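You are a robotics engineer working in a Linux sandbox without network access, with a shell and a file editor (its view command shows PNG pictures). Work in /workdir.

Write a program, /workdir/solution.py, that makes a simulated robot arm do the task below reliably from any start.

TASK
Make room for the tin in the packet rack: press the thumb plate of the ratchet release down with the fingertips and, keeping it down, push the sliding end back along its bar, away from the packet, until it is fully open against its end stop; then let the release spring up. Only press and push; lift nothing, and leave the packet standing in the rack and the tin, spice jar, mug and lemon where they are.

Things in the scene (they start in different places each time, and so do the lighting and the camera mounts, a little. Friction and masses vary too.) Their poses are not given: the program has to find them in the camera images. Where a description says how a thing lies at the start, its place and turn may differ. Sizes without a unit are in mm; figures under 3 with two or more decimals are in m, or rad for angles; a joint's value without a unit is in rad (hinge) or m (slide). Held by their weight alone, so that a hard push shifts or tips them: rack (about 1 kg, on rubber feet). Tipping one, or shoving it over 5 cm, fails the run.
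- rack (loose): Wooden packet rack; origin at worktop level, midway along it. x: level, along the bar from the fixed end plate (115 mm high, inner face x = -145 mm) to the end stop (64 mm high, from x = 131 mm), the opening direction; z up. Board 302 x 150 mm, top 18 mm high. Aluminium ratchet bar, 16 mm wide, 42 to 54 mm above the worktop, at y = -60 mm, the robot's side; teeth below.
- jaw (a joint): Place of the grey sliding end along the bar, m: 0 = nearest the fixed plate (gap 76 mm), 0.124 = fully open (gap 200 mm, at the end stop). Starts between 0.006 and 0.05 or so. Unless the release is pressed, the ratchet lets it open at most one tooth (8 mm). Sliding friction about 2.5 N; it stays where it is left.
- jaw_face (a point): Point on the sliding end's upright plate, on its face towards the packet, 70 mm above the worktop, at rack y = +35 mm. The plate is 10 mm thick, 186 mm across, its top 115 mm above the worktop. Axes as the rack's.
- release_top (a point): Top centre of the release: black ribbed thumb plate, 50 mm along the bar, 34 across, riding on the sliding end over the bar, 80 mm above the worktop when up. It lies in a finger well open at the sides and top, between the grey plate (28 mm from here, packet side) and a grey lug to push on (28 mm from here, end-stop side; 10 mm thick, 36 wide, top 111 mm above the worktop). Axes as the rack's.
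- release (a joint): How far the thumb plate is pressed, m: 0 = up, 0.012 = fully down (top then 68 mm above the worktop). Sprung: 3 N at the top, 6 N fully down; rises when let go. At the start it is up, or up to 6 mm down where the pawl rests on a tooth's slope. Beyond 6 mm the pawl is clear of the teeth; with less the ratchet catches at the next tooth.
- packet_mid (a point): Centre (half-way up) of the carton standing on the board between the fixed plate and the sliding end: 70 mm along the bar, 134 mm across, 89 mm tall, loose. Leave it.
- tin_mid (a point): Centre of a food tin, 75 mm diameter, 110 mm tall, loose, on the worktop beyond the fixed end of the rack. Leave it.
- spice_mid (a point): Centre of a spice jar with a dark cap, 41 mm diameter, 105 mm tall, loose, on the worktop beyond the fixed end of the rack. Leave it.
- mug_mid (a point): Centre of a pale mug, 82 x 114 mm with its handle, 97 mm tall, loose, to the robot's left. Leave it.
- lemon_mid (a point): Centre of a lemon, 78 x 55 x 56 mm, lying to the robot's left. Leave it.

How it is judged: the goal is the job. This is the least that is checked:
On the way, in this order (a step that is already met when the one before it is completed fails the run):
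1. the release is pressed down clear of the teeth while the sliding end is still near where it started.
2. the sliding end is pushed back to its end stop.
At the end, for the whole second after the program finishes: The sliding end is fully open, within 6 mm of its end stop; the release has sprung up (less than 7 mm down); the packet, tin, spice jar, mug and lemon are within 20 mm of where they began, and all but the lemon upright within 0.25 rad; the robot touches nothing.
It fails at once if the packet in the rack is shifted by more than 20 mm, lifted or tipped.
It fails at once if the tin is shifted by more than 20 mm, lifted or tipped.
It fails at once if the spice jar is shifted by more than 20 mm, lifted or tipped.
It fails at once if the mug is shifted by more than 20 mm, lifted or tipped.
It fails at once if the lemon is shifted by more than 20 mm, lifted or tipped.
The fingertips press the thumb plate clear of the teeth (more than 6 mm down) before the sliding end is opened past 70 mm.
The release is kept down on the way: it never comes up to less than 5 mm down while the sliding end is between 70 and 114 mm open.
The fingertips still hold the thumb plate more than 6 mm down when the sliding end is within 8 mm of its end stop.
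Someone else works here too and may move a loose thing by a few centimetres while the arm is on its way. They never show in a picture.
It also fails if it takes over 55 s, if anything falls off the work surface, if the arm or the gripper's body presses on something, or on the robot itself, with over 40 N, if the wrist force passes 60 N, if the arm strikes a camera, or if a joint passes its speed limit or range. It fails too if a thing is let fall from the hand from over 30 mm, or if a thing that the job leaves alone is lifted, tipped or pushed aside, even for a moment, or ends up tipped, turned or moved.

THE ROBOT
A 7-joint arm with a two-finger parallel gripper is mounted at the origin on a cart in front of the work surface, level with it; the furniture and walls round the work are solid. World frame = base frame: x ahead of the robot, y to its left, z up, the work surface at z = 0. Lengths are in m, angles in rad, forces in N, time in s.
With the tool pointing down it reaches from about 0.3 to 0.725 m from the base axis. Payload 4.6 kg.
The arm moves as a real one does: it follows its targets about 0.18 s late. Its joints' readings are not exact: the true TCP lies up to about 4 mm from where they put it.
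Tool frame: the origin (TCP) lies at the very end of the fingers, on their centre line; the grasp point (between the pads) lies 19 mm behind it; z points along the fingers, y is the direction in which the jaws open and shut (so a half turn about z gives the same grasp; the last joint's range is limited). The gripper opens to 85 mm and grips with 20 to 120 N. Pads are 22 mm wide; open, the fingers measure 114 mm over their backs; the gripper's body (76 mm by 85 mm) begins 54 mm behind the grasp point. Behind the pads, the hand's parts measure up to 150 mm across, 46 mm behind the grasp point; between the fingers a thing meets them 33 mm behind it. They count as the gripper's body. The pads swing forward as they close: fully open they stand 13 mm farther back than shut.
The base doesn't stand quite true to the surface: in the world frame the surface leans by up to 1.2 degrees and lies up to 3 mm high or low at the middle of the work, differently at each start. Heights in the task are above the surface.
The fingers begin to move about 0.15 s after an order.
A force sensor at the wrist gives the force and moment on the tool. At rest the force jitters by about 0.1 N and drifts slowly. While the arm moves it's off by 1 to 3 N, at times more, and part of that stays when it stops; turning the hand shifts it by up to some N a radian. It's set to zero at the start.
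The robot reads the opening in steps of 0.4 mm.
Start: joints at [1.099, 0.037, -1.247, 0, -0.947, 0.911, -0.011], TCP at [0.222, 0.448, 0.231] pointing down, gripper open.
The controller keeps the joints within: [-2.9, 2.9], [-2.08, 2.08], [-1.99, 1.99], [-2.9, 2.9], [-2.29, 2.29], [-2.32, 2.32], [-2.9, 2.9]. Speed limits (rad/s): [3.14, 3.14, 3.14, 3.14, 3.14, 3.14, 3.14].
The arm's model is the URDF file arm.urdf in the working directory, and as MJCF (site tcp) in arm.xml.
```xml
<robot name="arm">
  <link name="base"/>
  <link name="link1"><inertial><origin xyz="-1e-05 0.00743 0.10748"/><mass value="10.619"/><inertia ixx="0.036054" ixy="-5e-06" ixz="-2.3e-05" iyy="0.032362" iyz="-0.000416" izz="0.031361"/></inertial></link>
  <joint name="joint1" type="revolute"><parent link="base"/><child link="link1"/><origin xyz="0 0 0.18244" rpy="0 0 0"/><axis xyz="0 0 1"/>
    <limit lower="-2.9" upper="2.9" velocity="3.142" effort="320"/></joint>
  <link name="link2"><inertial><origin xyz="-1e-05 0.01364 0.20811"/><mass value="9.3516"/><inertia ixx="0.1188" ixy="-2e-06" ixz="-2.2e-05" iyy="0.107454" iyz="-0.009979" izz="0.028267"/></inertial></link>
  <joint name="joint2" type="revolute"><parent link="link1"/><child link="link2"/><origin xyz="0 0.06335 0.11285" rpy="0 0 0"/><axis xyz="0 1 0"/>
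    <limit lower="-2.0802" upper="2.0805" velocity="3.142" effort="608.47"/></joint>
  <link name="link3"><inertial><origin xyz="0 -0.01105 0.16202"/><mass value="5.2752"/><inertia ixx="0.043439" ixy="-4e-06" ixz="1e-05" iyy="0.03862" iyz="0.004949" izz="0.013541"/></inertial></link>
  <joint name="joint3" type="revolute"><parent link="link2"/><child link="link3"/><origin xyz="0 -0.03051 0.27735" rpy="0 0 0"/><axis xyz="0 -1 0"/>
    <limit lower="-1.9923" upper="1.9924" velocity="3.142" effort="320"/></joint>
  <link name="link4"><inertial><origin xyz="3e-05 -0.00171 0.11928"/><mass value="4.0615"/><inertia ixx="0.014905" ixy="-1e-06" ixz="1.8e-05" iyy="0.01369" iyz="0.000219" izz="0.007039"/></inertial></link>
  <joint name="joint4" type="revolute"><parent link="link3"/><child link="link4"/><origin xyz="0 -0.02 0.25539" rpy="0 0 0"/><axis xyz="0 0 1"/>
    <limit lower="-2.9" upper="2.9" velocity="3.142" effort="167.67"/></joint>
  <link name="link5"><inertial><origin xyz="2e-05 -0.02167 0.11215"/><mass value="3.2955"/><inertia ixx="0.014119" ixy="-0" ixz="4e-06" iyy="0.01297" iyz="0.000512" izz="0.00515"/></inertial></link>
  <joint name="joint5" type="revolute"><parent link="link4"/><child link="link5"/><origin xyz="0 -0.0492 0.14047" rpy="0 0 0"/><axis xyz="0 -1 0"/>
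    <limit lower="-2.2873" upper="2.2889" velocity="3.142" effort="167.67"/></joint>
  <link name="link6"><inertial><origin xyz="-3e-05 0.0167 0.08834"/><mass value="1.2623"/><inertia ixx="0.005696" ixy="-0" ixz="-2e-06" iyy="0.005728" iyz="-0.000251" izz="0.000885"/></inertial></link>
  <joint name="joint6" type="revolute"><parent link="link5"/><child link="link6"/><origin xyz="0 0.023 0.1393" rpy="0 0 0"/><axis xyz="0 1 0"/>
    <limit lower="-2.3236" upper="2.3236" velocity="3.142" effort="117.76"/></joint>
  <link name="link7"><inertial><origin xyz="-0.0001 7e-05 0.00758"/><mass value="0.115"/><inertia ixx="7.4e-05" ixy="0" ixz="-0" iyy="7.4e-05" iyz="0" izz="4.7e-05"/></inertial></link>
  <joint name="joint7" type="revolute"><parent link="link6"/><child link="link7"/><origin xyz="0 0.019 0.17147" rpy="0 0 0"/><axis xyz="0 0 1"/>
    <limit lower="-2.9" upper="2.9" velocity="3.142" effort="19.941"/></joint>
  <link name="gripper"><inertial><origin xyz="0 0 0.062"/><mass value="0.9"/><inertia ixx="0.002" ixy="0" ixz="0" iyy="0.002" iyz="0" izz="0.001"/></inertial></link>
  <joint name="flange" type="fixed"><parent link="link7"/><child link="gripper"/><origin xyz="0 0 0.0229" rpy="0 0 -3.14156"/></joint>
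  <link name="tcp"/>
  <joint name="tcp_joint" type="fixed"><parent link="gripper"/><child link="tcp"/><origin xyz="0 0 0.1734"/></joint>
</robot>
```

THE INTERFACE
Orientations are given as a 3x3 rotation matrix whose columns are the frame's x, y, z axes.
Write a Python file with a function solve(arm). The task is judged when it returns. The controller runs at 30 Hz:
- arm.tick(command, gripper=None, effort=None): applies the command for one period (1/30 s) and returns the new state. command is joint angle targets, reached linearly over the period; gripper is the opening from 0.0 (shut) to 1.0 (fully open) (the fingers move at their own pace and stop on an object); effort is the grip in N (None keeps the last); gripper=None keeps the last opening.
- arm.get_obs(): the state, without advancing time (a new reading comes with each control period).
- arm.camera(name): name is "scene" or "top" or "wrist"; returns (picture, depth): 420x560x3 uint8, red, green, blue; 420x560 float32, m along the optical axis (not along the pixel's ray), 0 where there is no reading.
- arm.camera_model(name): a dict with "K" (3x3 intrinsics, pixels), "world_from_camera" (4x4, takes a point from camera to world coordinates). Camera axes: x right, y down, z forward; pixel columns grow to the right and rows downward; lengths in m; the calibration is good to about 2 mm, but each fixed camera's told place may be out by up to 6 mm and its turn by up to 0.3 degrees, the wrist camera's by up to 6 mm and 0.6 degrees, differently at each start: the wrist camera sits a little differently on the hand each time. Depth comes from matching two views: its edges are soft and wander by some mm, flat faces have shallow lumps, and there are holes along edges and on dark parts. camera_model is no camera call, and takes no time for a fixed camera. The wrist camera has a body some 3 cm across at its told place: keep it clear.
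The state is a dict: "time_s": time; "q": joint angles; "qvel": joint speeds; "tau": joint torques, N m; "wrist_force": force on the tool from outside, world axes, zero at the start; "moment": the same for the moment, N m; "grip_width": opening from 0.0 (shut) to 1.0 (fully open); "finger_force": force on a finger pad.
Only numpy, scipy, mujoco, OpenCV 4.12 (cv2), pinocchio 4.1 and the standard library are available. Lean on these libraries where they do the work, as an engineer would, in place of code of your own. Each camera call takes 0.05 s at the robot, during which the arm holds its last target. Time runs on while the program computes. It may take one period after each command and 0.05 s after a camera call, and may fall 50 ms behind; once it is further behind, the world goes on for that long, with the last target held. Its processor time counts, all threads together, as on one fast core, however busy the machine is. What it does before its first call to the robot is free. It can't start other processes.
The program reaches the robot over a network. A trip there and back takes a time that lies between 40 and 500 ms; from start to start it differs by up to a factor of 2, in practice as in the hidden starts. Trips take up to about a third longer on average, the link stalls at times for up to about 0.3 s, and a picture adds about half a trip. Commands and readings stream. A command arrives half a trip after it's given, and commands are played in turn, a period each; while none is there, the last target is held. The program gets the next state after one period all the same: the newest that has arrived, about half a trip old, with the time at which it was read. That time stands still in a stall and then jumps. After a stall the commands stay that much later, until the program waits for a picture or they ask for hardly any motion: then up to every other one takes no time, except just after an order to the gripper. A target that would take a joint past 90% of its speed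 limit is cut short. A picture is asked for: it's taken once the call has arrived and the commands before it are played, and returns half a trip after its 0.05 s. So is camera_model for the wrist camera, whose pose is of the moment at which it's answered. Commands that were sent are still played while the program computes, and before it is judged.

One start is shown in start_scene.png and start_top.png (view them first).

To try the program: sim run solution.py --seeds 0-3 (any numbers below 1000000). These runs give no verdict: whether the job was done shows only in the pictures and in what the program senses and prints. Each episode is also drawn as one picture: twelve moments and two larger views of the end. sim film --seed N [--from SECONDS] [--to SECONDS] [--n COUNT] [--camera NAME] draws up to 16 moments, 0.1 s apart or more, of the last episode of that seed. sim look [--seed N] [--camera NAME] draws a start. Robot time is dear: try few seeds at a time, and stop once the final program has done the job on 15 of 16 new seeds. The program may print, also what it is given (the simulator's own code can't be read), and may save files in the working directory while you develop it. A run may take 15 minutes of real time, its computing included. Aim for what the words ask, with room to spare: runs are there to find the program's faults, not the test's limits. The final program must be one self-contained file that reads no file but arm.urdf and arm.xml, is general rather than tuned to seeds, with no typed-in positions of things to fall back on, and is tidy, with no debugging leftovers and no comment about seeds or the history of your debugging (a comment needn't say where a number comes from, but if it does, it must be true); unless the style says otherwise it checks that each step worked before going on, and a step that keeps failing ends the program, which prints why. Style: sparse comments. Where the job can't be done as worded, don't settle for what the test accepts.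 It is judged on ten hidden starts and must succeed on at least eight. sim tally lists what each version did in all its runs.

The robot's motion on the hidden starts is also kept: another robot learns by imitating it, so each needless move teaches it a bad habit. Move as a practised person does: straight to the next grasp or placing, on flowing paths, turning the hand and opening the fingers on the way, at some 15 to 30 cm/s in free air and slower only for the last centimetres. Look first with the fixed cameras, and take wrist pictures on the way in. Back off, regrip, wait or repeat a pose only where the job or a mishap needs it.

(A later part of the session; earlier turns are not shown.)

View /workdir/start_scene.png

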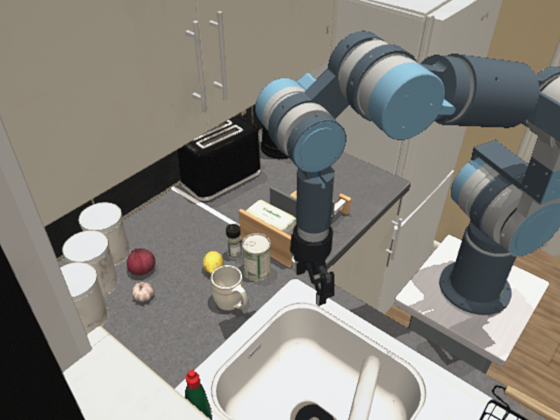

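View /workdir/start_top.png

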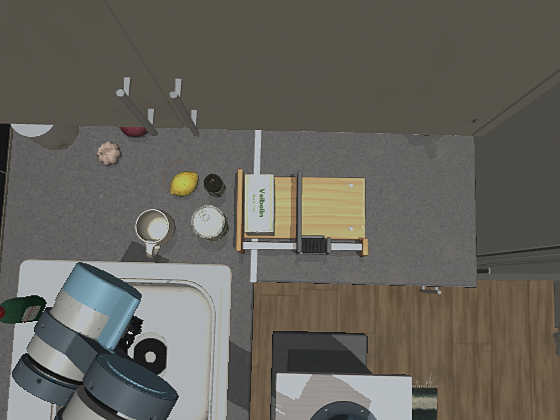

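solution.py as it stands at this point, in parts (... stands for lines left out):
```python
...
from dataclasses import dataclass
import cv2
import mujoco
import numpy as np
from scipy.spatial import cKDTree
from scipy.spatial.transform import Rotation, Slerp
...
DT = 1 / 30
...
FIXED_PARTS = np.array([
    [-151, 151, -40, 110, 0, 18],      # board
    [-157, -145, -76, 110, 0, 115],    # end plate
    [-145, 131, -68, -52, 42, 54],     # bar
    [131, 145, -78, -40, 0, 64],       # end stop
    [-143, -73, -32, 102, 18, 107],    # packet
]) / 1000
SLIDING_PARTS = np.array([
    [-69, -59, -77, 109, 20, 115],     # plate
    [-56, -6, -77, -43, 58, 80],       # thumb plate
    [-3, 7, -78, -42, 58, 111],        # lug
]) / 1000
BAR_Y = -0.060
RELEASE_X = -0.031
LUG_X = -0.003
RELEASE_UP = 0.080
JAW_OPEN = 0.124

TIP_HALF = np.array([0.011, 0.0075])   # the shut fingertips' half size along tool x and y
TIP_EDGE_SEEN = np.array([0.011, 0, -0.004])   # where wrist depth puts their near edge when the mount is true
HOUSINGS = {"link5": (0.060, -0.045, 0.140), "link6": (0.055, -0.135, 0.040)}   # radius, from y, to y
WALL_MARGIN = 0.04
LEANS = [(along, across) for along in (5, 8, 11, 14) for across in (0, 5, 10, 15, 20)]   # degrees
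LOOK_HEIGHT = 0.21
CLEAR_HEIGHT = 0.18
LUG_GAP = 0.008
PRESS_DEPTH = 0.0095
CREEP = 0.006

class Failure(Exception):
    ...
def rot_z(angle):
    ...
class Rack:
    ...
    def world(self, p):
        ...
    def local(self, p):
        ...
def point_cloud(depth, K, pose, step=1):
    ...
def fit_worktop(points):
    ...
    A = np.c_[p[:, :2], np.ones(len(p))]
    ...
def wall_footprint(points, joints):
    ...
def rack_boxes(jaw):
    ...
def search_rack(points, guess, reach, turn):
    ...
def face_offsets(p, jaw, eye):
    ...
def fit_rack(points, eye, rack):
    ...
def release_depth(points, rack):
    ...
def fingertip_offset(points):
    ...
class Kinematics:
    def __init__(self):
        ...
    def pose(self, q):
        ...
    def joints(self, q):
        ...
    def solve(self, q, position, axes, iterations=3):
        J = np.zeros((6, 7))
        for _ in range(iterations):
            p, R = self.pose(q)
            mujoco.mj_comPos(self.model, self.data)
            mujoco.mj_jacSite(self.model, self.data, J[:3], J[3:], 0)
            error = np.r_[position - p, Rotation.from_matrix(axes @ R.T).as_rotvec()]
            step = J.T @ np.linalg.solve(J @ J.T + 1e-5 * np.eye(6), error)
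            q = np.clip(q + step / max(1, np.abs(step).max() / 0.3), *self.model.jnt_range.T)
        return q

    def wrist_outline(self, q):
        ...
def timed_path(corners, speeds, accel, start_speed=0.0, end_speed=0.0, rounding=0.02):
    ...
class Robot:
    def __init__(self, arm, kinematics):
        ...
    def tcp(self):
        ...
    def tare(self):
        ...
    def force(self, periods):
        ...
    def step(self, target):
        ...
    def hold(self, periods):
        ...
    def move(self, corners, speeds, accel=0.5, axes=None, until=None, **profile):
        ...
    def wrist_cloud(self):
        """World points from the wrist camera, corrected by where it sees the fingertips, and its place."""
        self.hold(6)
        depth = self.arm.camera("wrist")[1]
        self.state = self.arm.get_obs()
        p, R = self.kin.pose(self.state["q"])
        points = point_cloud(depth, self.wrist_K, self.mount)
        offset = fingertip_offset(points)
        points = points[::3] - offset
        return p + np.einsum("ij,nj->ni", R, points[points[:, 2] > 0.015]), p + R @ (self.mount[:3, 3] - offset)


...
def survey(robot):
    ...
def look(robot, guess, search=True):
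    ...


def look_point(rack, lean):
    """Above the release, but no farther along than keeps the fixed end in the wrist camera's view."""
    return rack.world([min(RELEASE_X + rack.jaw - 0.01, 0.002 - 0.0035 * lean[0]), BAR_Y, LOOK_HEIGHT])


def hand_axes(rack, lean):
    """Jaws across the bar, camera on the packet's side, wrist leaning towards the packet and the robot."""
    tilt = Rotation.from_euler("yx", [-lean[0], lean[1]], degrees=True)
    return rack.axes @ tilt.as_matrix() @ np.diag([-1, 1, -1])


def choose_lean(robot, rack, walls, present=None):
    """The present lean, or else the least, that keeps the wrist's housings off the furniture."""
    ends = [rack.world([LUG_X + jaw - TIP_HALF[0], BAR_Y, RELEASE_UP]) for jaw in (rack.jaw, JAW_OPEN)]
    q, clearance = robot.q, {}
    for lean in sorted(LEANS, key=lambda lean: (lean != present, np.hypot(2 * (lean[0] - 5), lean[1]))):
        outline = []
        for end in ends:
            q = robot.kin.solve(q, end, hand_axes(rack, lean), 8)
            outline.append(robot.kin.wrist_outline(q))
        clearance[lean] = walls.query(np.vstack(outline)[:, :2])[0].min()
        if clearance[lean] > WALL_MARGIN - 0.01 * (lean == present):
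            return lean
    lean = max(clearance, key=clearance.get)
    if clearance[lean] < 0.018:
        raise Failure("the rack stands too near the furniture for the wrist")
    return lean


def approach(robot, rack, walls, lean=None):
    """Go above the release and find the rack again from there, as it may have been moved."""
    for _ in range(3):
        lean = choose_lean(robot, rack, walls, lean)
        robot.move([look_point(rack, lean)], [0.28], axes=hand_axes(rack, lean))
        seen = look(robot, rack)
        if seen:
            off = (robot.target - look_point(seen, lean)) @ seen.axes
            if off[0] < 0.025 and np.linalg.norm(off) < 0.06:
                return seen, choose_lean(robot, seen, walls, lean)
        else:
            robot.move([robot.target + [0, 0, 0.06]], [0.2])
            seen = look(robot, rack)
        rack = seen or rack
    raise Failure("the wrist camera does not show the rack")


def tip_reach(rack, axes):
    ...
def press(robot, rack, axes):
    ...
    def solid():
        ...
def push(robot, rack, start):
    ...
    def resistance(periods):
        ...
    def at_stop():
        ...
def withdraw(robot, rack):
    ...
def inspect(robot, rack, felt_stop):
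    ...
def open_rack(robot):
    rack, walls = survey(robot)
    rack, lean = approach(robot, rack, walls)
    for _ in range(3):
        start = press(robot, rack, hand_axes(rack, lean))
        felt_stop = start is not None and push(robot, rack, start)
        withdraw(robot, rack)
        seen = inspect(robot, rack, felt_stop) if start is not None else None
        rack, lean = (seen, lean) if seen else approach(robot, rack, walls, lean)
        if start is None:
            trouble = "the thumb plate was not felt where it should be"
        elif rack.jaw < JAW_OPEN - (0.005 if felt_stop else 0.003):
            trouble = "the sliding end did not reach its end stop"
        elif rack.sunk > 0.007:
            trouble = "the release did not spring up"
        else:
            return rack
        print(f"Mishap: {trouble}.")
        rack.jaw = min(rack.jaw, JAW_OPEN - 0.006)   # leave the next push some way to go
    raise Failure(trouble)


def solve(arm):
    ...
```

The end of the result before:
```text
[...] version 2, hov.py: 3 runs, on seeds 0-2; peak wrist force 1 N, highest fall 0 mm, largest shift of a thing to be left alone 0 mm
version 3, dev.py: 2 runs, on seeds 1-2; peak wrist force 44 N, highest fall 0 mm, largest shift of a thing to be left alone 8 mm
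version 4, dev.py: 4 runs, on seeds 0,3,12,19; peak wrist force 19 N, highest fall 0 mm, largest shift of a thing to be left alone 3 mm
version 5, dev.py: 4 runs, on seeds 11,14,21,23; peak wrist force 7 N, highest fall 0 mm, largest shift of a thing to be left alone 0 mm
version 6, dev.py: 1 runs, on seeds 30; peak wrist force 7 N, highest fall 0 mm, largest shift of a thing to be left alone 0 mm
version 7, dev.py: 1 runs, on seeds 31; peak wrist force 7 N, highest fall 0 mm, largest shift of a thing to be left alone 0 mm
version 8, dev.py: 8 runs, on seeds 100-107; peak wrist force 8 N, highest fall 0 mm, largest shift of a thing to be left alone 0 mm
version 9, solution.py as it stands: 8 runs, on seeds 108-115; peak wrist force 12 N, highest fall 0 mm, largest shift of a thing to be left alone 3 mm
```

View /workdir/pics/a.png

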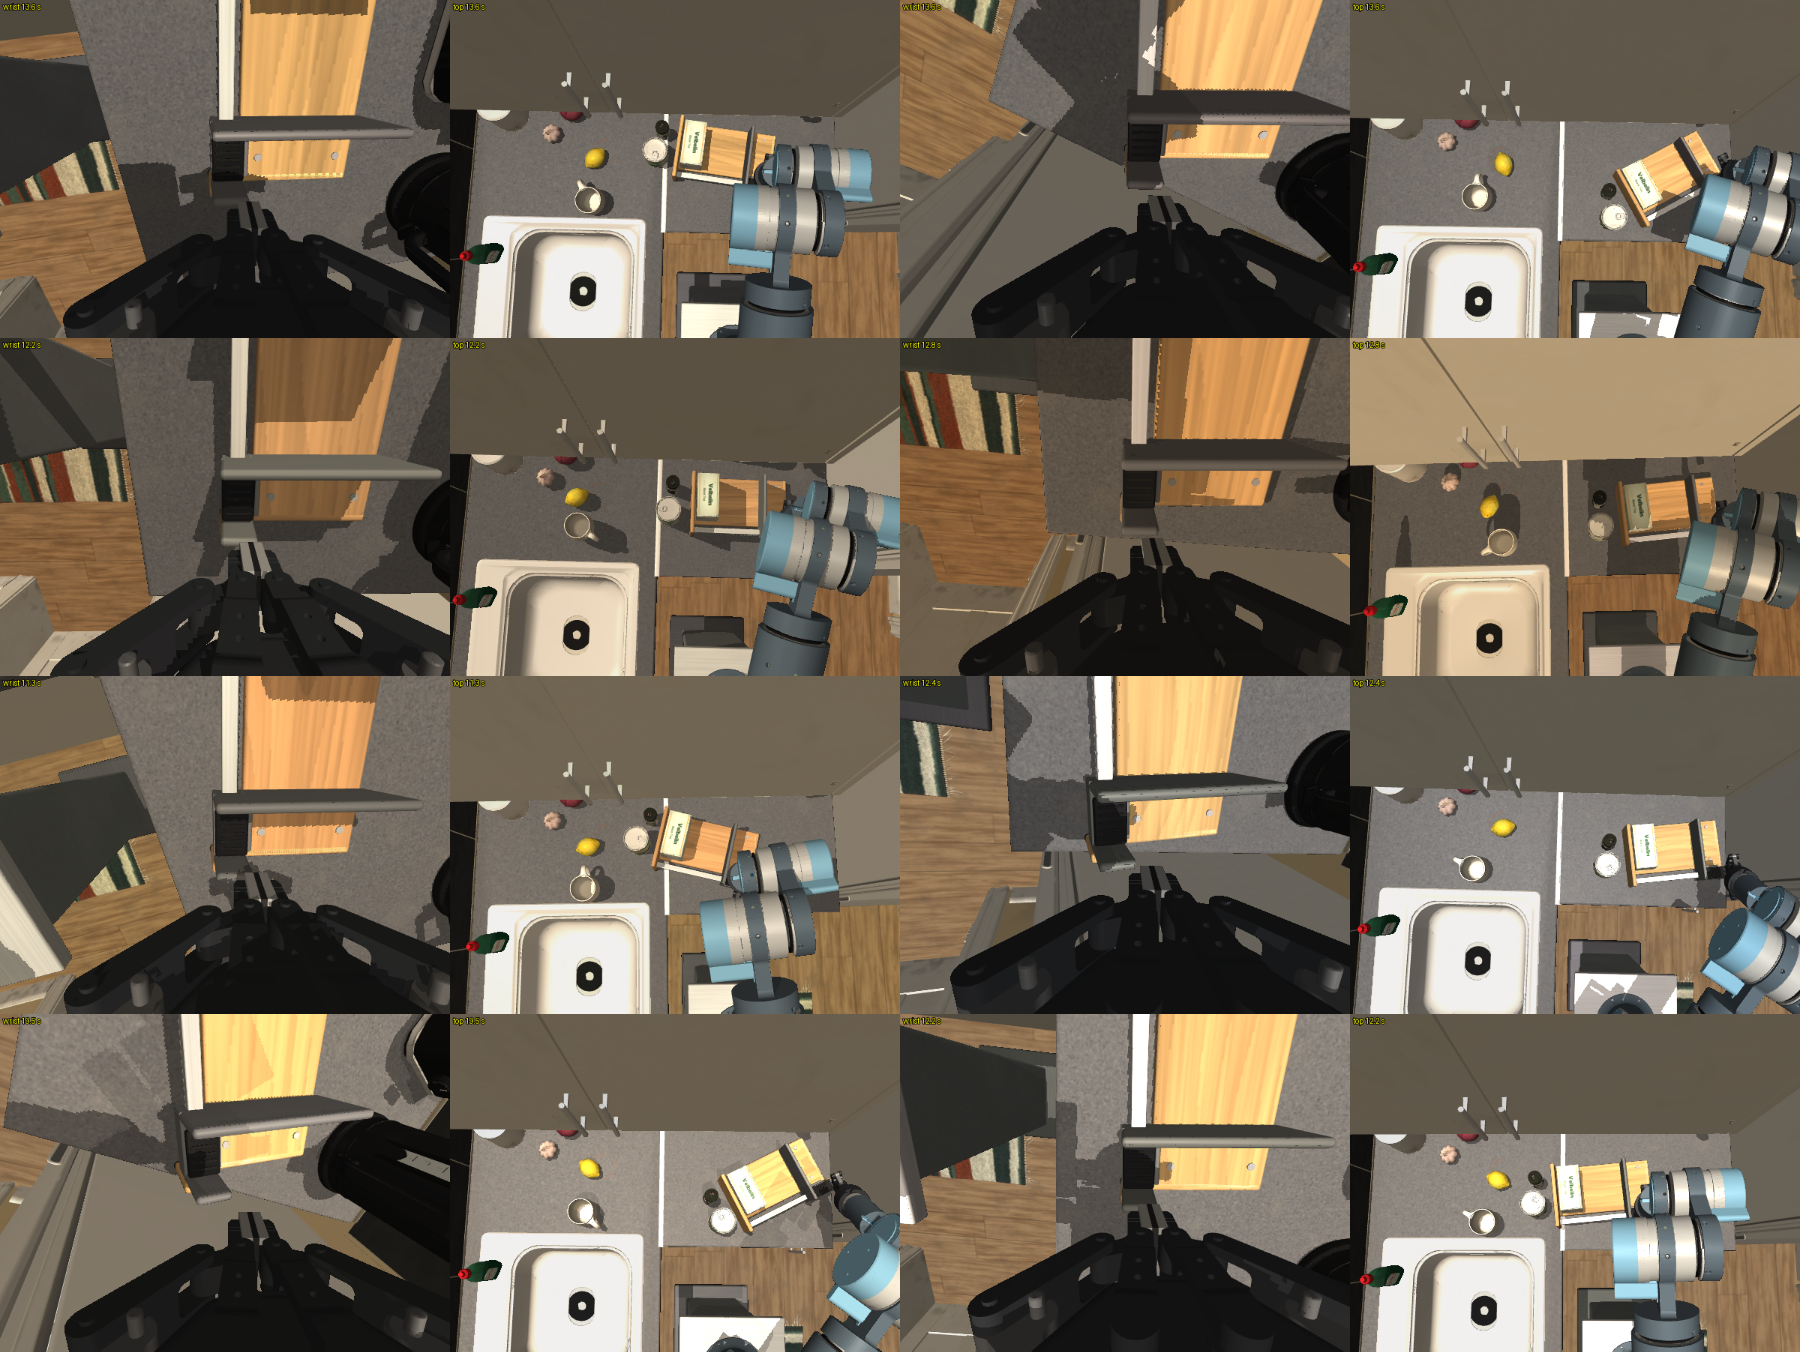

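```bash
cd /workdir; cat solution.py hooks.py > dev.py; sim run dev.py --seeds 113-114 | grep -v drawn; python rep.py 2
```

View /workdir/pics/a.png

```text
seed 113: ran (12.32 s, 0.33 s of it while the program computed)
  peaks (forces smoothed over 0.04 s; joint_speed as a share of its limit): {'wrist_N': 6.63, 'joint_speed': 0.32}
  printed:
    Done: sliding end seen at 120 mm, release 2 mm down.
    525_-147
seed 114: ran (19.02 s, 0.2 s of it while the program computed)
  peaks (forces smoothed over 0.04 s; joint_speed as a share of its limit): {'wrist_N': 12.19, 'joint_speed': 0.43}
  printed:
    Mishap: the sliding end did not reach its end stop.
    Done: sliding end seen at 120 mm, release 2 mm down.
    532_-149
2 run
== log/525_-147.pkl
 fit t=0.9 d=[0.0 0.0 0.0] yaw=-0.0 jaw=15.0 q=0.78
 fit t=4.4 d=[ 6.6 -7.7  4.9] yaw=0.8 jaw=15.4 q=0.93
   sunk 0.0
 press t=4.4-6.7 ('corner z', np.float64(70.5))
 push t=6.7-9.3 True
 fit t=10.5 d=[  2.5 -10.5   5.9] yaw=0.7 jaw=124.3 q=0.93
   sunk 1.7
 peak F along/across/up [5.6 2.6 5.4] max x -5.2 min z 2.0
 contact z [12.0 10.9] total t 10.5
 lean (8, 15) tipoff [ 6.3  0.2 -1.4] clearance 0.048
== log/532_-149.pkl
 fit t=0.9 d=[0.0 0.0 0.0] yaw=-0.0 jaw=16.6 q=0.77
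 fit t=4.6 d=[ 6.4 10.9 -7.7] yaw=-0.4 jaw=12.9 q=0.93
   sunk 0.0
 press t=4.6-7.3 ('corner z', np.float64(69.6))
 push t=7.3-9.8 True
 fit t=11.6 d=[-3.6 10.5 -7.6] yaw=-0.5 jaw=128.2 q=0.91
   sunk 1.7
 press t=11.6-13.8 ('corner z', np.float64(68.8))
 push t=13.8-15.8 True
 fit t=16.9 d=[-0.4 10.3 -7.7] yaw=-0.1 jaw=127.2 q=0.89
   sunk 1.7
 peak F along/across/up [9.9 4.1 8.3] max x -2.5 min z 0.3
 contact z [11.1 10.0] total t 16.9
 lean (14, 20) tipoff [-0.5 -0.0  1.4] clearance 0.02
```

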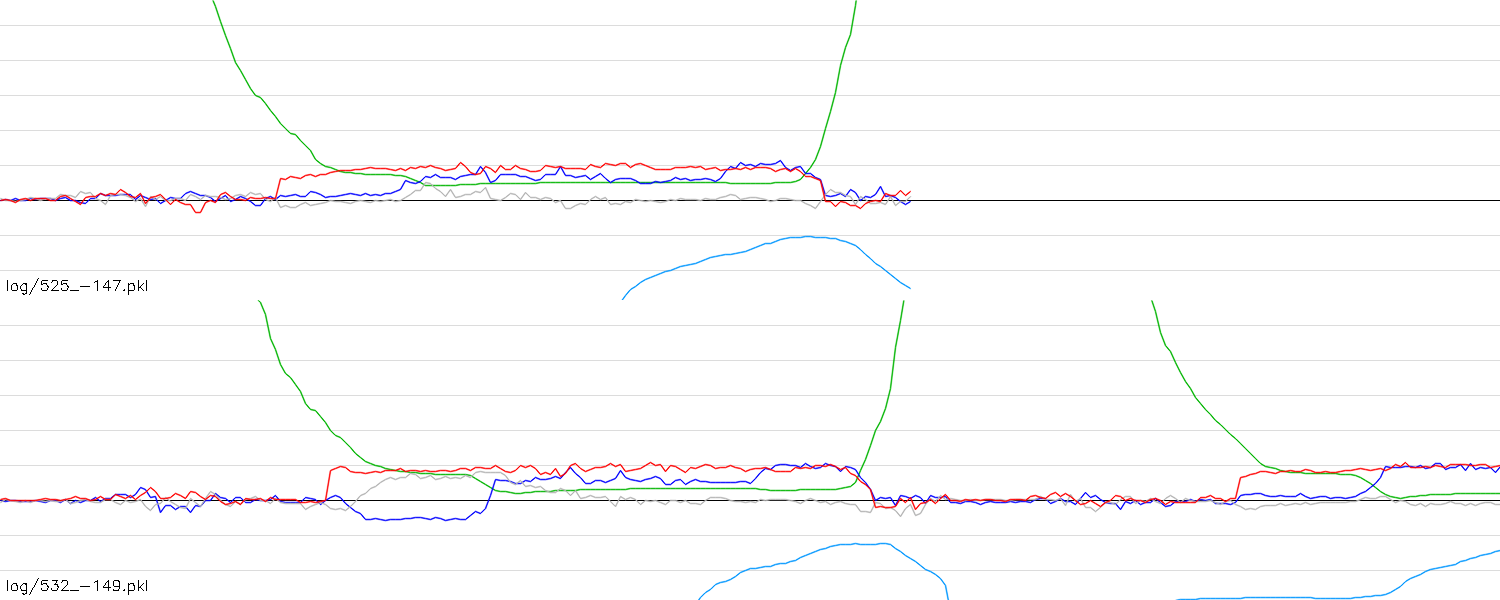

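```bash
cd /workdir; export OMP_NUM_THREADS=1 OPENBLAS_NUM_THREADS=1; cat > t7.py <<'E'
import solution as S
from solution import *
import pickle,glob,os
from scipy.optimize import least_squares
np.set_printoptions(precision=3,suppress=True,linewidth=200)
K=Kinematics()
for f in ['log/532_-149.pkl','log/525_-147.pkl','log/507_17.pkl']:
    L=pickle.load(open(f,'rb'));n=[e for e in L['ev'] if e[0]=='approach'][0][2];T=L['ticks'][:n]
    c=np.array([K.pose(q)[0] for q,o in T]);m=np.array([K.pose(o['q'])[0] for q,o in T]);t=np.array([o['time_s'] for q,o in T])
    tc=np.arange(n)*DT;g=np.arange(0,n*DT+1,.002)
    def sim(tau):
        from scipy.signal import lfilter
        u=np.stack([np.interp(g,tc,x) for x in c.T],1)-c[0];a=np.exp(-.002/tau);return lfilter([1-a],[1,-a],u,axis=0)+c[0]
    def res(p):
        y=sim(p[1]);return (np.stack([np.interp(t-t[0]-p[0],g,x) for x in y.T],1)-m).ravel()
    r=least_squares(res,[.25,.1],diff_step=1e-2);y=sim(r.x[1]);e=(n-7)*DT
    print(f,r.x,r.fun.std(),[round(np.linalg.norm(y[int((e+d)/.002)]-c[-1])*1000,1) for d in(0,.05,.1,.15,.2,.25,.3)],'after pic',(K.pose(L['pics'][1][2]['q'])[0]-c[-1])*1000)
_,(im,dep),ob,m=L['pics'][0];W=wall_footprint(point_cloud(dep,m['K'],m['world_from_camera']),K.joints(ob['q']))
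class R:q=ob['q'];kin=K
S.LEANS=[(a,b) for a in(5,8,11,14) for b in range(0,31,5)]
for x in(.48,.53,.58):
  for yaw in(-.4,0,.25,.5):
    rack=Rack(np.array([x,-.16,0]),rot_z(-np.pi/2+yaw),.02)
    try:l=choose_lean(R,rack,W)
    except Failure:print(x,yaw,'fail');continue
    q=K.solve(ob['q'],rack.world([.11,BAR_Y,.08]),hand_axes(rack,l),20);print(x,yaw,l,round(W.query(K.wrist_outline(q)[:,:2])[0].min(),3),q)
E
python t7.py
```

```text
log/532_-149.pkl [0.461 0.121] 0.0005207683414605401 [np.float64(7.3), np.float64(4.8), np.float64(3.2), np.float64(2.1), np.float64(1.4), np.float64(0.9), np.float64(0.6)] after pic [-0.475  0.068 -0.168]
log/525_-147.pkl [0.149 0.376] 0.004481495150944121 [np.float64(54.6), np.float64(47.8), np.float64(41.8), np.float64(36.6), np.float64(32.1), np.float64(28.1), np.float64(24.6)] after pic [-0.733  0.381 -0.133]
log/507_17.pkl [0.263 0.128] 0.0004947104033621759 [np.float64(8.0), np.float64(5.4), np.float64(3.6), np.float64(2.5), np.float64(1.7), np.float64(1.1), np.float64(0.8)] after pic [-0.119  0.205  0.002]
0.48 -0.4 (5, 5) 0.053 [-0.484 -0.214 -1.801 -0.08  -0.965  0.495 -1.646]
0.48 0 (5, 10) 0.056 [-0.609 -0.177 -1.784  0.028 -0.908  0.434 -2.176]
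0.48 0.25 (5, 15) 0.047 [-0.719 -0.126 -1.76   0.171 -0.87   0.419 -2.557]
0.48 0.5 (11, 20) 0.053 [-0.779 -0.128 -1.8    0.291 -0.852  0.338 -2.886]
0.53 -0.4 (5, 15) 0.069 [-0.439 -0.283 -1.886 -0.081 -0.946  0.328 -1.585]
0.53 0 (5, 15) 0.041 [-0.596 -0.129 -1.765  0.077 -0.852  0.389 -2.171]
0.53 0.25 (8, 20) 0.044 [-0.683 -0.104 -1.773  0.208 -0.823  0.333 -2.532]
0.53 0.5 (14, 25) 0.045 [-0.761 -0.083 -1.804  0.37  -0.801  0.266 -2.899]
0.58 -0.4 (11, 10) 0.048 [-0.284 -0.014 -1.66  -0.216 -0.849  0.5   -1.405]
0.58 0 (5, 25) 0.057 [-0.64  -0.148 -1.835  0.21  -0.819  0.237 -2.258]
0.58 0.25 (8, 30) 0.044 [-0.757 -0.07  -1.814  0.416 -0.782  0.237 -2.692]
0.58 0.5 (14, 30) 0.018 [-0.758  0.019 -1.752  0.478 -0.73   0.271 -2.9  ]
```

```bash
cd /workdir; export OMP_NUM_THREADS=1 OPENBLAS_NUM_THREADS=1; python - <<'E'
s=open('solution.py').read()
s=s.replace("for across in (0, 5, 10, 15, 20)]   # degrees","for across in range(0, 31, 5)]   # degrees\nMAX_TWIST = 0.3\nLAST_JOINT_RANGE = 2.8")
s=s.replace("self.hold(6)","self.hold(8)")
s=s.replace("(0.005 if felt_stop else 0.003)","(0.007 if felt_stop else 0.003)")
a=s.index("def hand_axes");b=s.index("def approach")
s=s[:a]+'''def hand_axes(rack, lean):
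    """Jaws across the bar, camera on the packet's side, wrist leaning towards the packet and the robot."""
    along, across, twist = lean
    tilt = Rotation.from_euler("yx", [-along, across], degrees=True)
    return rack.axes @ tilt.as_matrix() @ np.diag([-1, 1, -1]) @ rot_z(twist)


def choose_lean(robot, rack, walls, present=None):
    """The present or else the least lean that keeps the wrist off the furniture, with any twist the last joint needs."""
    ends = [rack.world([LUG_X + jaw - TIP_HALF[0], BAR_Y, RELEASE_UP]) for jaw in (rack.jaw, JAW_OPEN)]
    kept = present and present[:2]
    poses, options = [robot.q] * 2, []
    for lean in sorted(LEANS, key=lambda lean: (lean != kept, np.hypot(2 * (lean[0] - 5), lean[1]))):
        axes = hand_axes(rack, (*lean, MAX_TWIST))
        poses = [robot.kin.solve(q, end, axes, 4 if options else 12) for q, end in zip(poses, ends)]
        twist = np.clip(MAX_TWIST - LAST_JOINT_RANGE - min(q[6] for q in poses), 0, MAX_TWIST)
        clearance = min(walls.query(robot.kin.wrist_outline(q)[:, :2])[0].min() for q in poses)
        if clearance > WALL_MARGIN - 0.01 * (lean == kept):
            return (*lean, twist)
        options.append((clearance, (*lean, twist)))
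    clearance, lean = max(options)
    if clearance < 0.018:
        raise Failure("the rack stands too near the furniture for the wrist")
    return lean


'''+s[b:]
open('solution.py','w').write(s)
E
cat > t8.py <<'E'
from solution import *
import pickle,time
np.set_printoptions(precision=2,suppress=True,linewidth=200)
K=Kinematics();L=pickle.load(open('log/532_-149.pkl','rb'));print('q7 min in 114',min(q[6] for q,o in L['ticks']))
_,(im,dep),ob,m=L['pics'][0];W=wall_footprint(point_cloud(dep,m['K'],m['world_from_camera']),K.joints(ob['q']))
class R:q=ob['q'];kin=K
for x,y in((.47,-.16),(.53,-.16),(.57,-.15),(.59,.0),(.59,.17),(.46,.17),(.45,0)):
  for yaw in(-.5,0,.5):
    rack=Rack(np.array([x,y,0]),rot_z(-np.pi/2+yaw),.02);t=time.process_time()
    try:l=choose_lean(R,rack,W)
    except Failure:print(x,y,yaw,'fail');continue
    t=time.process_time()-t
    q=ob['q'];p0,R0=K.pose(q);A=hand_axes(rack,l);sl=Slerp([0,1],Rotation.from_matrix([R0,A]));Q=[];err=0;cl=1
    P=timed_path([p0,look_point(rack,l)],[.28],.5);u=np.linspace(0,1,len(P));Rs=list(sl(u*u*(3-2*u)).as_matrix())
    P2=timed_path([P[-1],rack.world([0,BAR_Y,.07]),rack.world([.112,BAR_Y,.07]),rack.world([.1,BAR_Y,.18])],[.1]*3,.5)
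    for p,r in zip(np.vstack([P,P2]),Rs+[A]*len(P2)):
        q=K.solve(q,p,r);Q.append(q);err=max(err,np.linalg.norm(K.pose(q)[0]-p));cl=min(cl,W.query(K.wrist_outline(q)[:,:2])[0].min())
    Q=np.array(Q);print(x,y,yaw,np.array(l),f'cl {cl:.3f} err {err:.5f} t {t:.2f} limit margin',(K.model.jnt_range[:,1]-abs(Q).max(0)),'vmax',abs(np.diff(Q,axis=0)).max().round(3)*30)
E
python t8.py
```

```text
q7 min in 114 -2.6757516889927633
0.47 -0.16 -0.5 [5. 5. 0.] cl 0.050 err 0.00000 t 0.01 limit margin [1.8  1.7  0.14 2.79 1.12 1.41 1.37] vmax 0.69
0.47 -0.16 0 [ 5. 10.  0.] cl 0.051 err 0.00000 t 0.01 limit margin [1.8  1.53 0.05 2.8  1.07 1.41 0.71] vmax 1.05
0.47 -0.16 0.5 [11.  20.   0.1] cl 0.046 err 0.01057 t 0.03 limit margin [1.8  1.25 0.   2.6  1.   1.41 0.1 ] vmax 1.65
0.53 -0.16 -0.5 [ 8. 10.  0.] cl 0.045 err 0.00000 t 0.01 limit margin [1.8  1.8  0.19 2.7  1.17 1.41 1.51] vmax 0.57
0.53 -0.16 0 [ 5. 20.  0.] cl 0.057 err 0.00278 t 0.03 limit margin [1.8  1.49 0.   2.74 1.1  1.41 0.65] vmax 1.02
0.53 -0.16 0.5 [14.   30.    0.23] cl 0.037 err 0.01091 t 0.05 limit margin [1.8  1.19 0.   2.39 1.   1.41 0.08] vmax 1.74
0.57 -0.15 -0.5 [ 8. 10.  0.] cl 0.055 err 0.00000 t 0.01 limit margin [1.8  1.87 0.29 2.69 1.21 1.41 1.56] vmax 0.5399999999999999
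0.57 -0.15 0 [ 5. 25.  0.] cl 0.054 err 0.00659 t 0.05 limit margin [1.8  1.5  0.   2.69 1.14 1.41 0.65] vmax 0.99
0.57 -0.15 0.5 [14.   30.    0.15] cl 0.020 err 0.00908 t 0.07 limit margin [1.8  1.3  0.   2.42 1.08 1.41 0.09] vmax 1.5599999999999998
0.59 0.0 -0.5 [ 5. 15.  0.] cl 0.042 err 0.00000 t 0.02 limit margin [1.8  1.85 0.17 2.65 1.27 1.41 1.9 ] vmax 0.44999999999999996
0.59 0.0 0 [5. 5. 0.] cl 0.043 err 0.00000 t 0.01 limit margin [1.8  1.94 0.42 2.8  1.25 1.41 1.19] vmax 0.84
0.59 0.0 0.5 [ 8. 10.  0.] cl 0.043 err 0.00000 t 0.01 limit margin [1.8  1.81 0.28 2.79 1.22 1.41 0.61] vmax 1.17
0.59 0.17 -0.5 [ 5. 25.  0.] cl 0.055 err 0.00000 t 0.04 limit margin [1.8  1.88 0.13 2.45 1.29 1.41 2.45] vmax 0.32999999999999996
0.59 0.17 0 [ 5. 15.  0.] cl 0.058 err 0.00000 t 0.02 limit margin [1.8  1.92 0.23 2.7  1.32 1.41 1.59] vmax 0.75
0.59 0.17 0.5 [ 5. 15.  0.] cl 0.061 err 0.00000 t 0.02 limit margin [1.8  1.9  0.25 2.79 1.3  1.41 0.87] vmax 1.23
0.46 0.17 -0.5 [5. 0. 0.] cl 0.055 err 0.00000 t 0.00 limit margin [1.8  1.81 0.17 2.84 1.16 1.41 2.17] vmax 0.5399999999999999
0.46 0.17 0 [5. 0. 0.] cl 0.089 err 0.00000 t 0.00 limit margin [1.8  1.85 0.2  2.81 1.2  1.41 1.56] vmax 0.96
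0.46 0.17 0.5 [5. 0. 0.] cl 0.085 err 0.00000 t 0.00 limit margin [1.8  1.88 0.24 2.81 1.22 1.41 1.  ] vmax 1.38
0.45 0 -0.5 [5. 0. 0.] cl 0.108 err 0.00000 t 0.00 limit margin [1.8  1.7  0.09 2.82 1.12 1.41 1.73] vmax 0.63
0.45 0 0 [5. 0. 0.] cl 0.121 err 0.00000 t 0.00 limit margin [1.8  1.76 0.14 2.81 1.14 1.41 1.14] vmax 0.96
0.45 0 0.5 [5. 0. 0.] cl 0.101 err 0.00000 t 0.00 limit margin [1.8  1.68 0.12 2.82 1.12 1.41 0.62] vmax 1.2899999999999998
```

```bash
cd /workdir; export OMP_NUM_THREADS=1 OPENBLAS_NUM_THREADS=1; python - <<'E'
s=open('solution.py').read()
s=s.replace('''            step = J.T @ np.linalg.solve(J @ J.T + 1e-5 * np.eye(6), error)
''','''            # A joint near its limit leaves the work to the others.
            freedom = np.clip((self.model.jnt_range[:, 1] - np.abs(q) - 0.15) / 0.4, 0.003, 1)
            step = freedom * (J.T @ np.linalg.solve(J * freedom @ J.T + 1e-6 * np.eye(6), error))
''')
open('solution.py','w').write(s)
E
sed -i "s/print('q7 min in 114',min(q\[6\]/print('q3 min in 114',min(q[2]/" t8.py; python t8.py
```

```text
q3 min in 114 -1.9923
0.47 -0.16 -0.5 [5. 5. 0.] cl 0.050 err 0.00000 t 0.01 limit margin [1.8  1.71 0.2  2.79 1.11 1.41 1.37] vmax 0.69
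0.47 -0.16 0 [ 5. 10.  0.] cl 0.051 err 0.00000 t 0.02 limit margin [1.8  1.55 0.16 2.8  1.03 1.41 0.71] vmax 1.05
0.47 -0.16 0.5 [11.  20.   0.1] cl 0.046 err 0.00000 t 0.03 limit margin [1.8  1.35 0.15 2.6  0.75 1.41 0.1 ] vmax 1.65
0.53 -0.16 -0.5 [ 8. 10.  0.] cl 0.045 err 0.00000 t 0.01 limit margin [1.8  1.8  0.23 2.7  1.17 1.41 1.51] vmax 0.57
0.53 -0.16 0 [ 5. 20.  0.] cl 0.057 err 0.00000 t 0.02 limit margin [1.8  1.52 0.15 2.74 1.03 1.41 0.65] vmax 1.02
0.53 -0.16 0.5 [14.   30.    0.24] cl 0.037 err 0.00000 t 0.04 limit margin [1.8  1.37 0.14 2.39 0.67 1.41 0.1 ] vmax 1.77
0.57 -0.15 -0.5 [ 8. 10.  0.] cl 0.055 err 0.00000 t 0.01 limit margin [1.8  1.87 0.3  2.69 1.21 1.41 1.56] vmax 0.5399999999999999
0.57 -0.15 0 [ 5. 25.  0.] cl 0.054 err 0.00000 t 0.03 limit margin [1.8  1.54 0.15 2.69 1.05 1.41 0.65] vmax 0.99
0.57 -0.15 0.5 [14.   30.    0.15] cl 0.020 err 0.00000 t 0.11 limit margin [1.8  1.42 0.15 2.42 0.86 1.41 0.1 ] vmax 1.5899999999999999
0.59 0.0 -0.5 [ 5. 15.  0.] cl 0.042 err 0.00000 t 0.02 limit margin [1.8  1.86 0.21 2.65 1.26 1.41 1.9 ] vmax 0.44999999999999996
0.59 0.0 0 [5. 5. 0.] cl 0.043 err 0.00000 t 0.01 limit margin [1.8  1.94 0.42 2.8  1.25 1.41 1.19] vmax 0.84
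0.59 0.0 0.5 [ 8. 10.  0.] cl 0.043 err 0.00000 t 0.03 limit margin [1.8  1.81 0.3  2.79 1.22 1.41 0.61] vmax 1.17
0.59 0.17 -0.5 [ 5. 25.  0.] cl 0.055 err 0.00000 t 0.05 limit margin [1.8  1.88 0.19 2.45 1.23 1.41 2.45] vmax 0.32999999999999996
0.59 0.17 0 [ 5. 15.  0.] cl 0.058 err 0.00000 t 0.03 limit margin [1.8  1.92 0.26 2.7  1.32 1.41 1.59] vmax 0.75
0.59 0.17 0.5 [ 5. 15.  0.] cl 0.061 err 0.00000 t 0.03 limit margin [1.8  1.9  0.28 2.79 1.3  1.41 0.87] vmax 1.23
0.46 0.17 -0.5 [5. 0. 0.] cl 0.055 err 0.00000 t 0.00 limit margin [1.8  1.82 0.22 2.84 1.13 1.41 2.17] vmax 0.5399999999999999
0.46 0.17 0 [5. 0. 0.] cl 0.089 err 0.00000 t 0.01 limit margin [1.8  1.85 0.24 2.81 1.2  1.41 1.56] vmax 0.96
0.46 0.17 0.5 [5. 0. 0.] cl 0.085 err 0.00000 t 0.01 limit margin [1.8  1.89 0.26 2.81 1.22 1.41 1.  ] vmax 1.38
0.45 0 -0.5 [5. 0. 0.] cl 0.108 err 0.00000 t 0.01 limit margin [1.8  1.71 0.17 2.82 1.01 1.41 1.73] vmax 0.63
0.45 0 0 [5. 0. 0.] cl 0.121 err 0.00000 t 0.00 limit margin [1.8  1.76 0.19 2.81 1.13 1.41 1.14] vmax 0.96
0.45 0 0.5 [5. 0. 0.] cl 0.101 err 0.00000 t 0.00 limit margin [1.8  1.69 0.19 2.82 1.1  1.41 0.62] vmax 1.2899999999999998
```

```bash
cd /workdir; cat solution.py hooks.py > dev.py; sim run dev.py --seeds 114 | grep -v drawn; python rep.py 1
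```

View /workdir/pics/a.png

```text
seed 114: ran (13.37 s, 0.3 s of it while the program computed)
  peaks (forces smoothed over 0.04 s; joint_speed as a share of its limit): {'wrist_N': 6.85, 'joint_speed': 0.49}
  printed:
    Done: sliding end seen at 122 mm, release 2 mm down.
    532_-149
1 run
== log/532_-149.pkl
 fit t=1.0 d=[0.0 0.0 0.0] yaw=-0.0 jaw=16.6 q=0.77
 fit t=4.8 d=[ 2.0 10.7 -8.2] yaw=-0.4 jaw=15.4 q=0.92
   sunk 0.0
 press t=4.8-7.2 ('corner z', np.float64(69.0))
 push t=7.2-10.0 True
 fit t=11.3 d=[-5.2 10.8 -8.0] yaw=-0.4 jaw=129.5 q=0.89
   sunk 1.8
 peak F along/across/up [5.9 2.2 5.6] max x -4.4 min z -0.1
 contact z [10.5  9.9] total t 11.3
 lean (14, 25, np.float64(0.0)) tipoff [-0.6 -0.0  1.8] clearance 0.046
```

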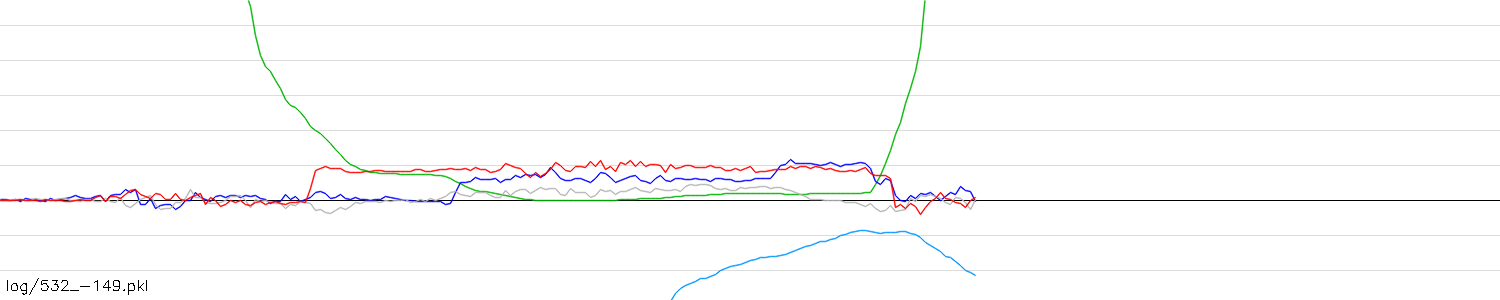

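```bash
cd /workdir; sim run solution.py --seeds 200-207 > out.txt; sim run solution.py --seeds 208-215 >> out.txt; grep -v -e drawn -e printed out.txt | sed 's/peaks.*limit)//'; python - <<'E'
import re,cv2,numpy as np
fs=re.findall(r'picture: (\S+)',open('out.txt').read())
ims=[cv2.resize(np.hstack([(i:=cv2.imread(f))[675:1010,200:600],i[790:1125,700:1200]]),None,fx=.66,fy=.66) for f in fs];ims+=[ims[0]*0]*2
cv2.imwrite('pics/a.png',np.vstack([np.hstack(ims[i:i+3]) for i in range(0,18,3)]))
E
sim tally | tail -3
```

View /workdir/pics/a.png

```text
seed 200: ran (12.46 s, 0.92 s of it while the program computed)
  : {'wrist_N': 7.17, 'joint_speed': 0.21}
    Done: sliding end seen at 124 mm, release 1 mm down.
seed 201: ran (13.42 s, 0.54 s of it while the program computed)
  : {'wrist_N': 6.86, 'joint_speed': 0.31}
    Done: sliding end seen at 123 mm, release 1 mm down.
seed 202: ran (13.05 s, 0.6 s of it while the program computed)
  : {'wrist_N': 6.95, 'joint_speed': 0.38}
    Done: sliding end seen at 122 mm, release 1 mm down.
seed 203: ran (12.82 s, 0.48 s of it while the program computed)
  : {'wrist_N': 7.61, 'joint_speed': 0.25}
    Done: sliding end seen at 124 mm, release 1 mm down.
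seed 204: ran (12.13 s, 0.07 s of it while the program computed)
  : {'wrist_N': 7.26, 'joint_speed': 0.3}
    Done: sliding end seen at 123 mm, release 1 mm down.
seed 205: ran (12.51 s, 0.44 s of it while the program computed)
  : {'wrist_N': 6.85, 'joint_speed': 0.32}
    Done: sliding end seen at 122 mm, release 1 mm down.
seed 206: ran (11.75 s, 0.33 s of it while the program computed)
  : {'wrist_N': 7.25, 'joint_speed': 0.34}
    Done: sliding end seen at 123 mm, release 1 mm down.
seed 207: ran (11.88 s, 0.28 s of it while the program computed)
  : {'wrist_N': 7.93, 'joint_speed': 0.34}
    Done: sliding end seen at 123 mm, release 1 mm down.
8 run
seed 208: ran (13.01 s, 0.53 s of it while the program computed)
  : {'wrist_N': 7.51, 'joint_speed': 0.24}
    Done: sliding end seen at 124 mm, release 1 mm down.
seed 209: ran (11.85 s, 0.51 s of it while the program computed)
  : {'wrist_N': 7.29, 'joint_speed': 0.2}
    Done: sliding end seen at 123 mm, release 2 mm down.
seed 210: ran (12.3 s, 0.45 s of it while the program computed)
  : {'wrist_N': 7.19, 'joint_speed': 0.29}
    Done: sliding end seen at 124 mm, release 2 mm down.
seed 211: ran (13.0 s, 0.45 s of it while the program computed)
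  : {'wrist_N': 7.82, 'joint_speed': 0.33}
    Done: sliding end seen at 121 mm, release 1 mm down.
seed 212: ran (12.07 s, 0.47 s of it while the program computed)
  : {'wrist_N': 7.27, 'joint_speed': 0.33}
    Done: sliding end seen at 122 mm, release 0 mm down.
seed 213: ran (12.67 s, 0.47 s of it while the program computed)
  : {'wrist_N': 7.04, 'joint_speed': 0.25}
    Done: sliding end seen at 124 mm, release 1 mm down.
seed 214: ran (12.75 s, 0.33 s of it while the program computed)
  : {'wrist_N': 6.73, 'joint_speed': 0.28}
    Done: sliding end seen at 123 mm, release 1 mm down.
seed 215: ran (11.87 s, 0.44 s of it while the program computed)
  : {'wrist_N': 6.81, 'joint_speed': 0.32}
    Done: sliding end seen at 123 mm, release 0 mm down.
8 run
version 10, dev.py: 2 runs, on seeds 113-114; peak wrist force 12 N, highest fall 0 mm, largest shift of a thing to be left alone 2 mm
version 11, dev.py: 1 runs, on seeds 114; peak wrist force 7 N, highest fall 0 mm, largest shift of a thing to be left alone 0 mm
version 12, solution.py as it stands: 16 runs, on seeds 200-215; peak wrist force 8 N, highest fall 0 mm, largest shift of a thing to be left alone 0 mm
```

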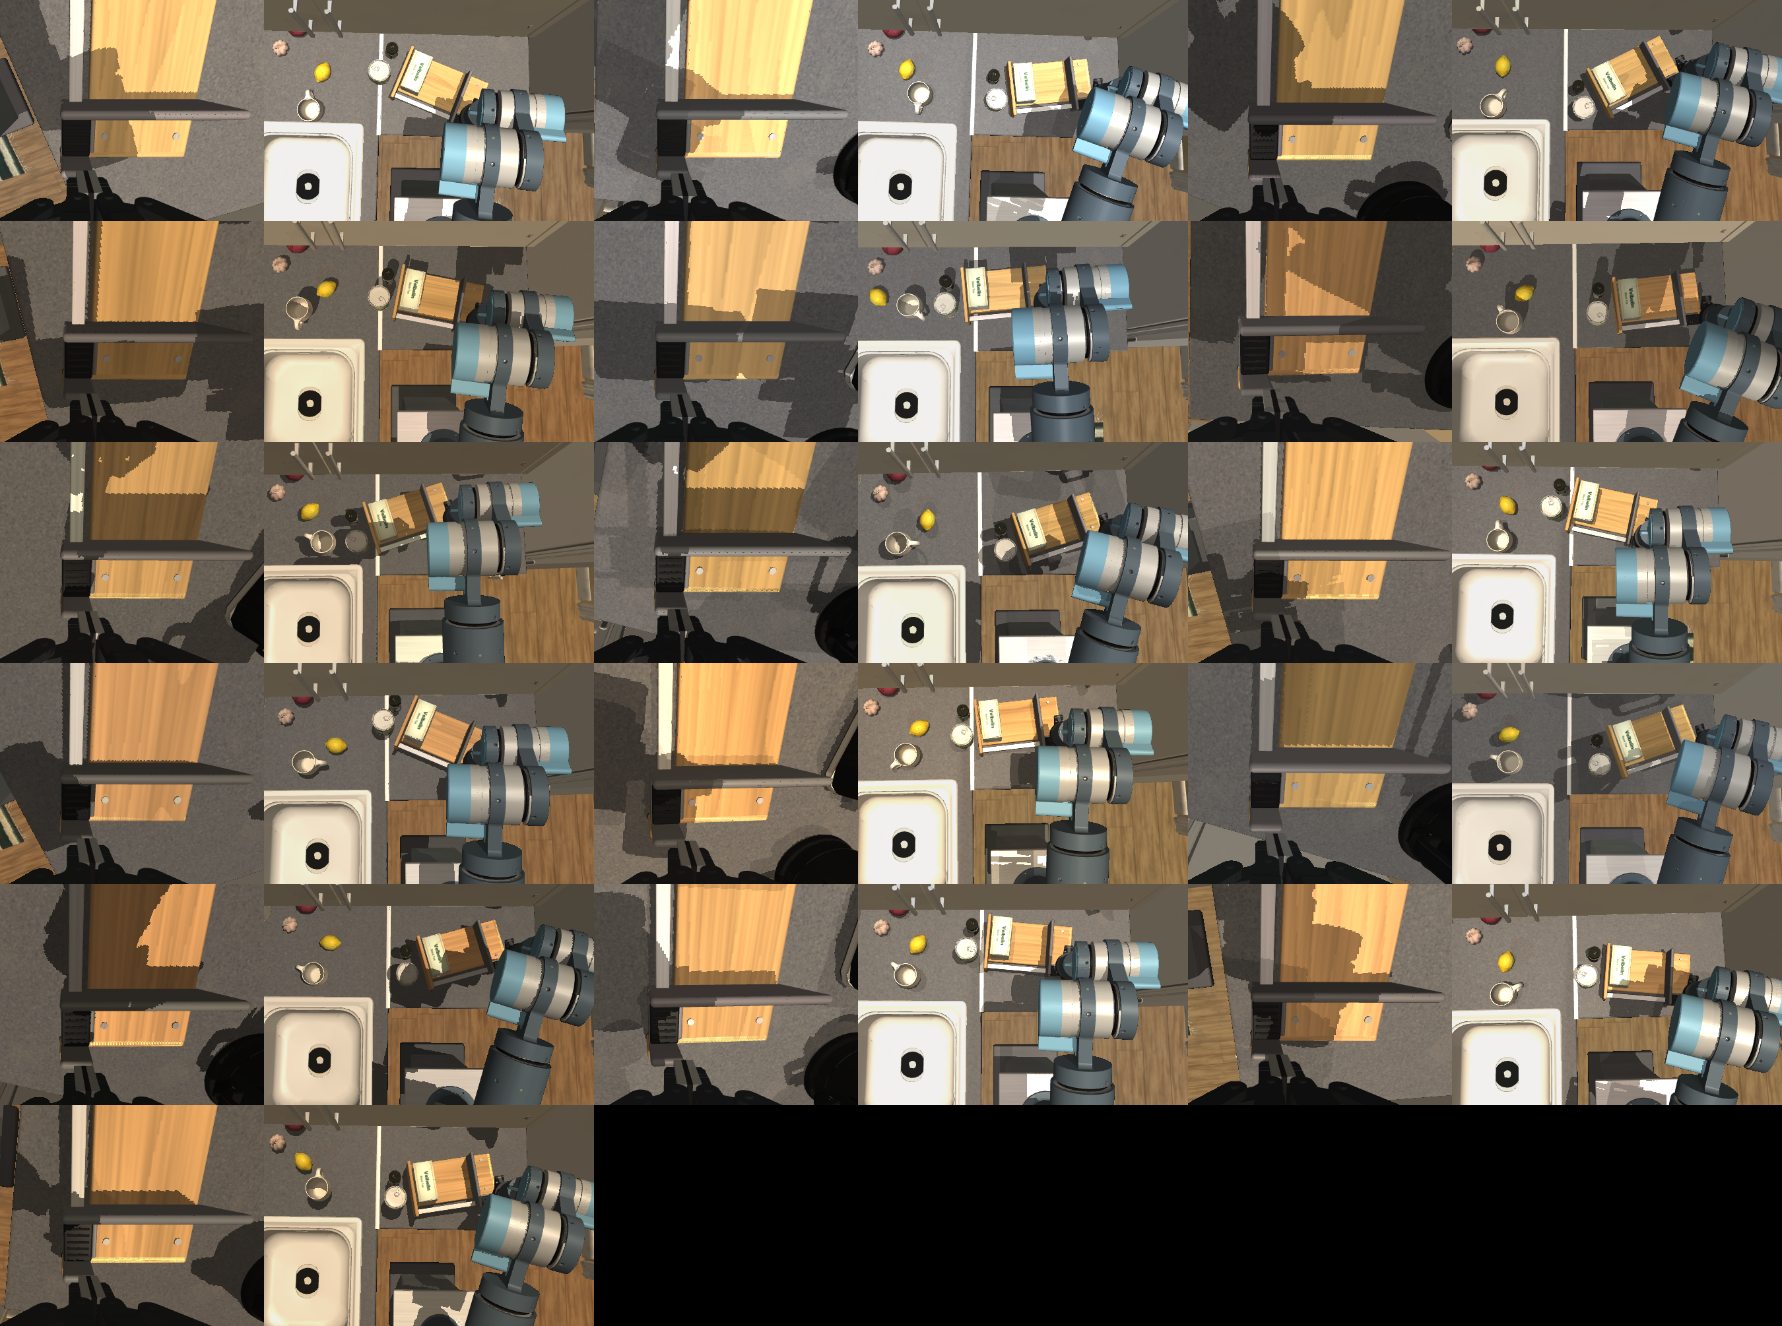

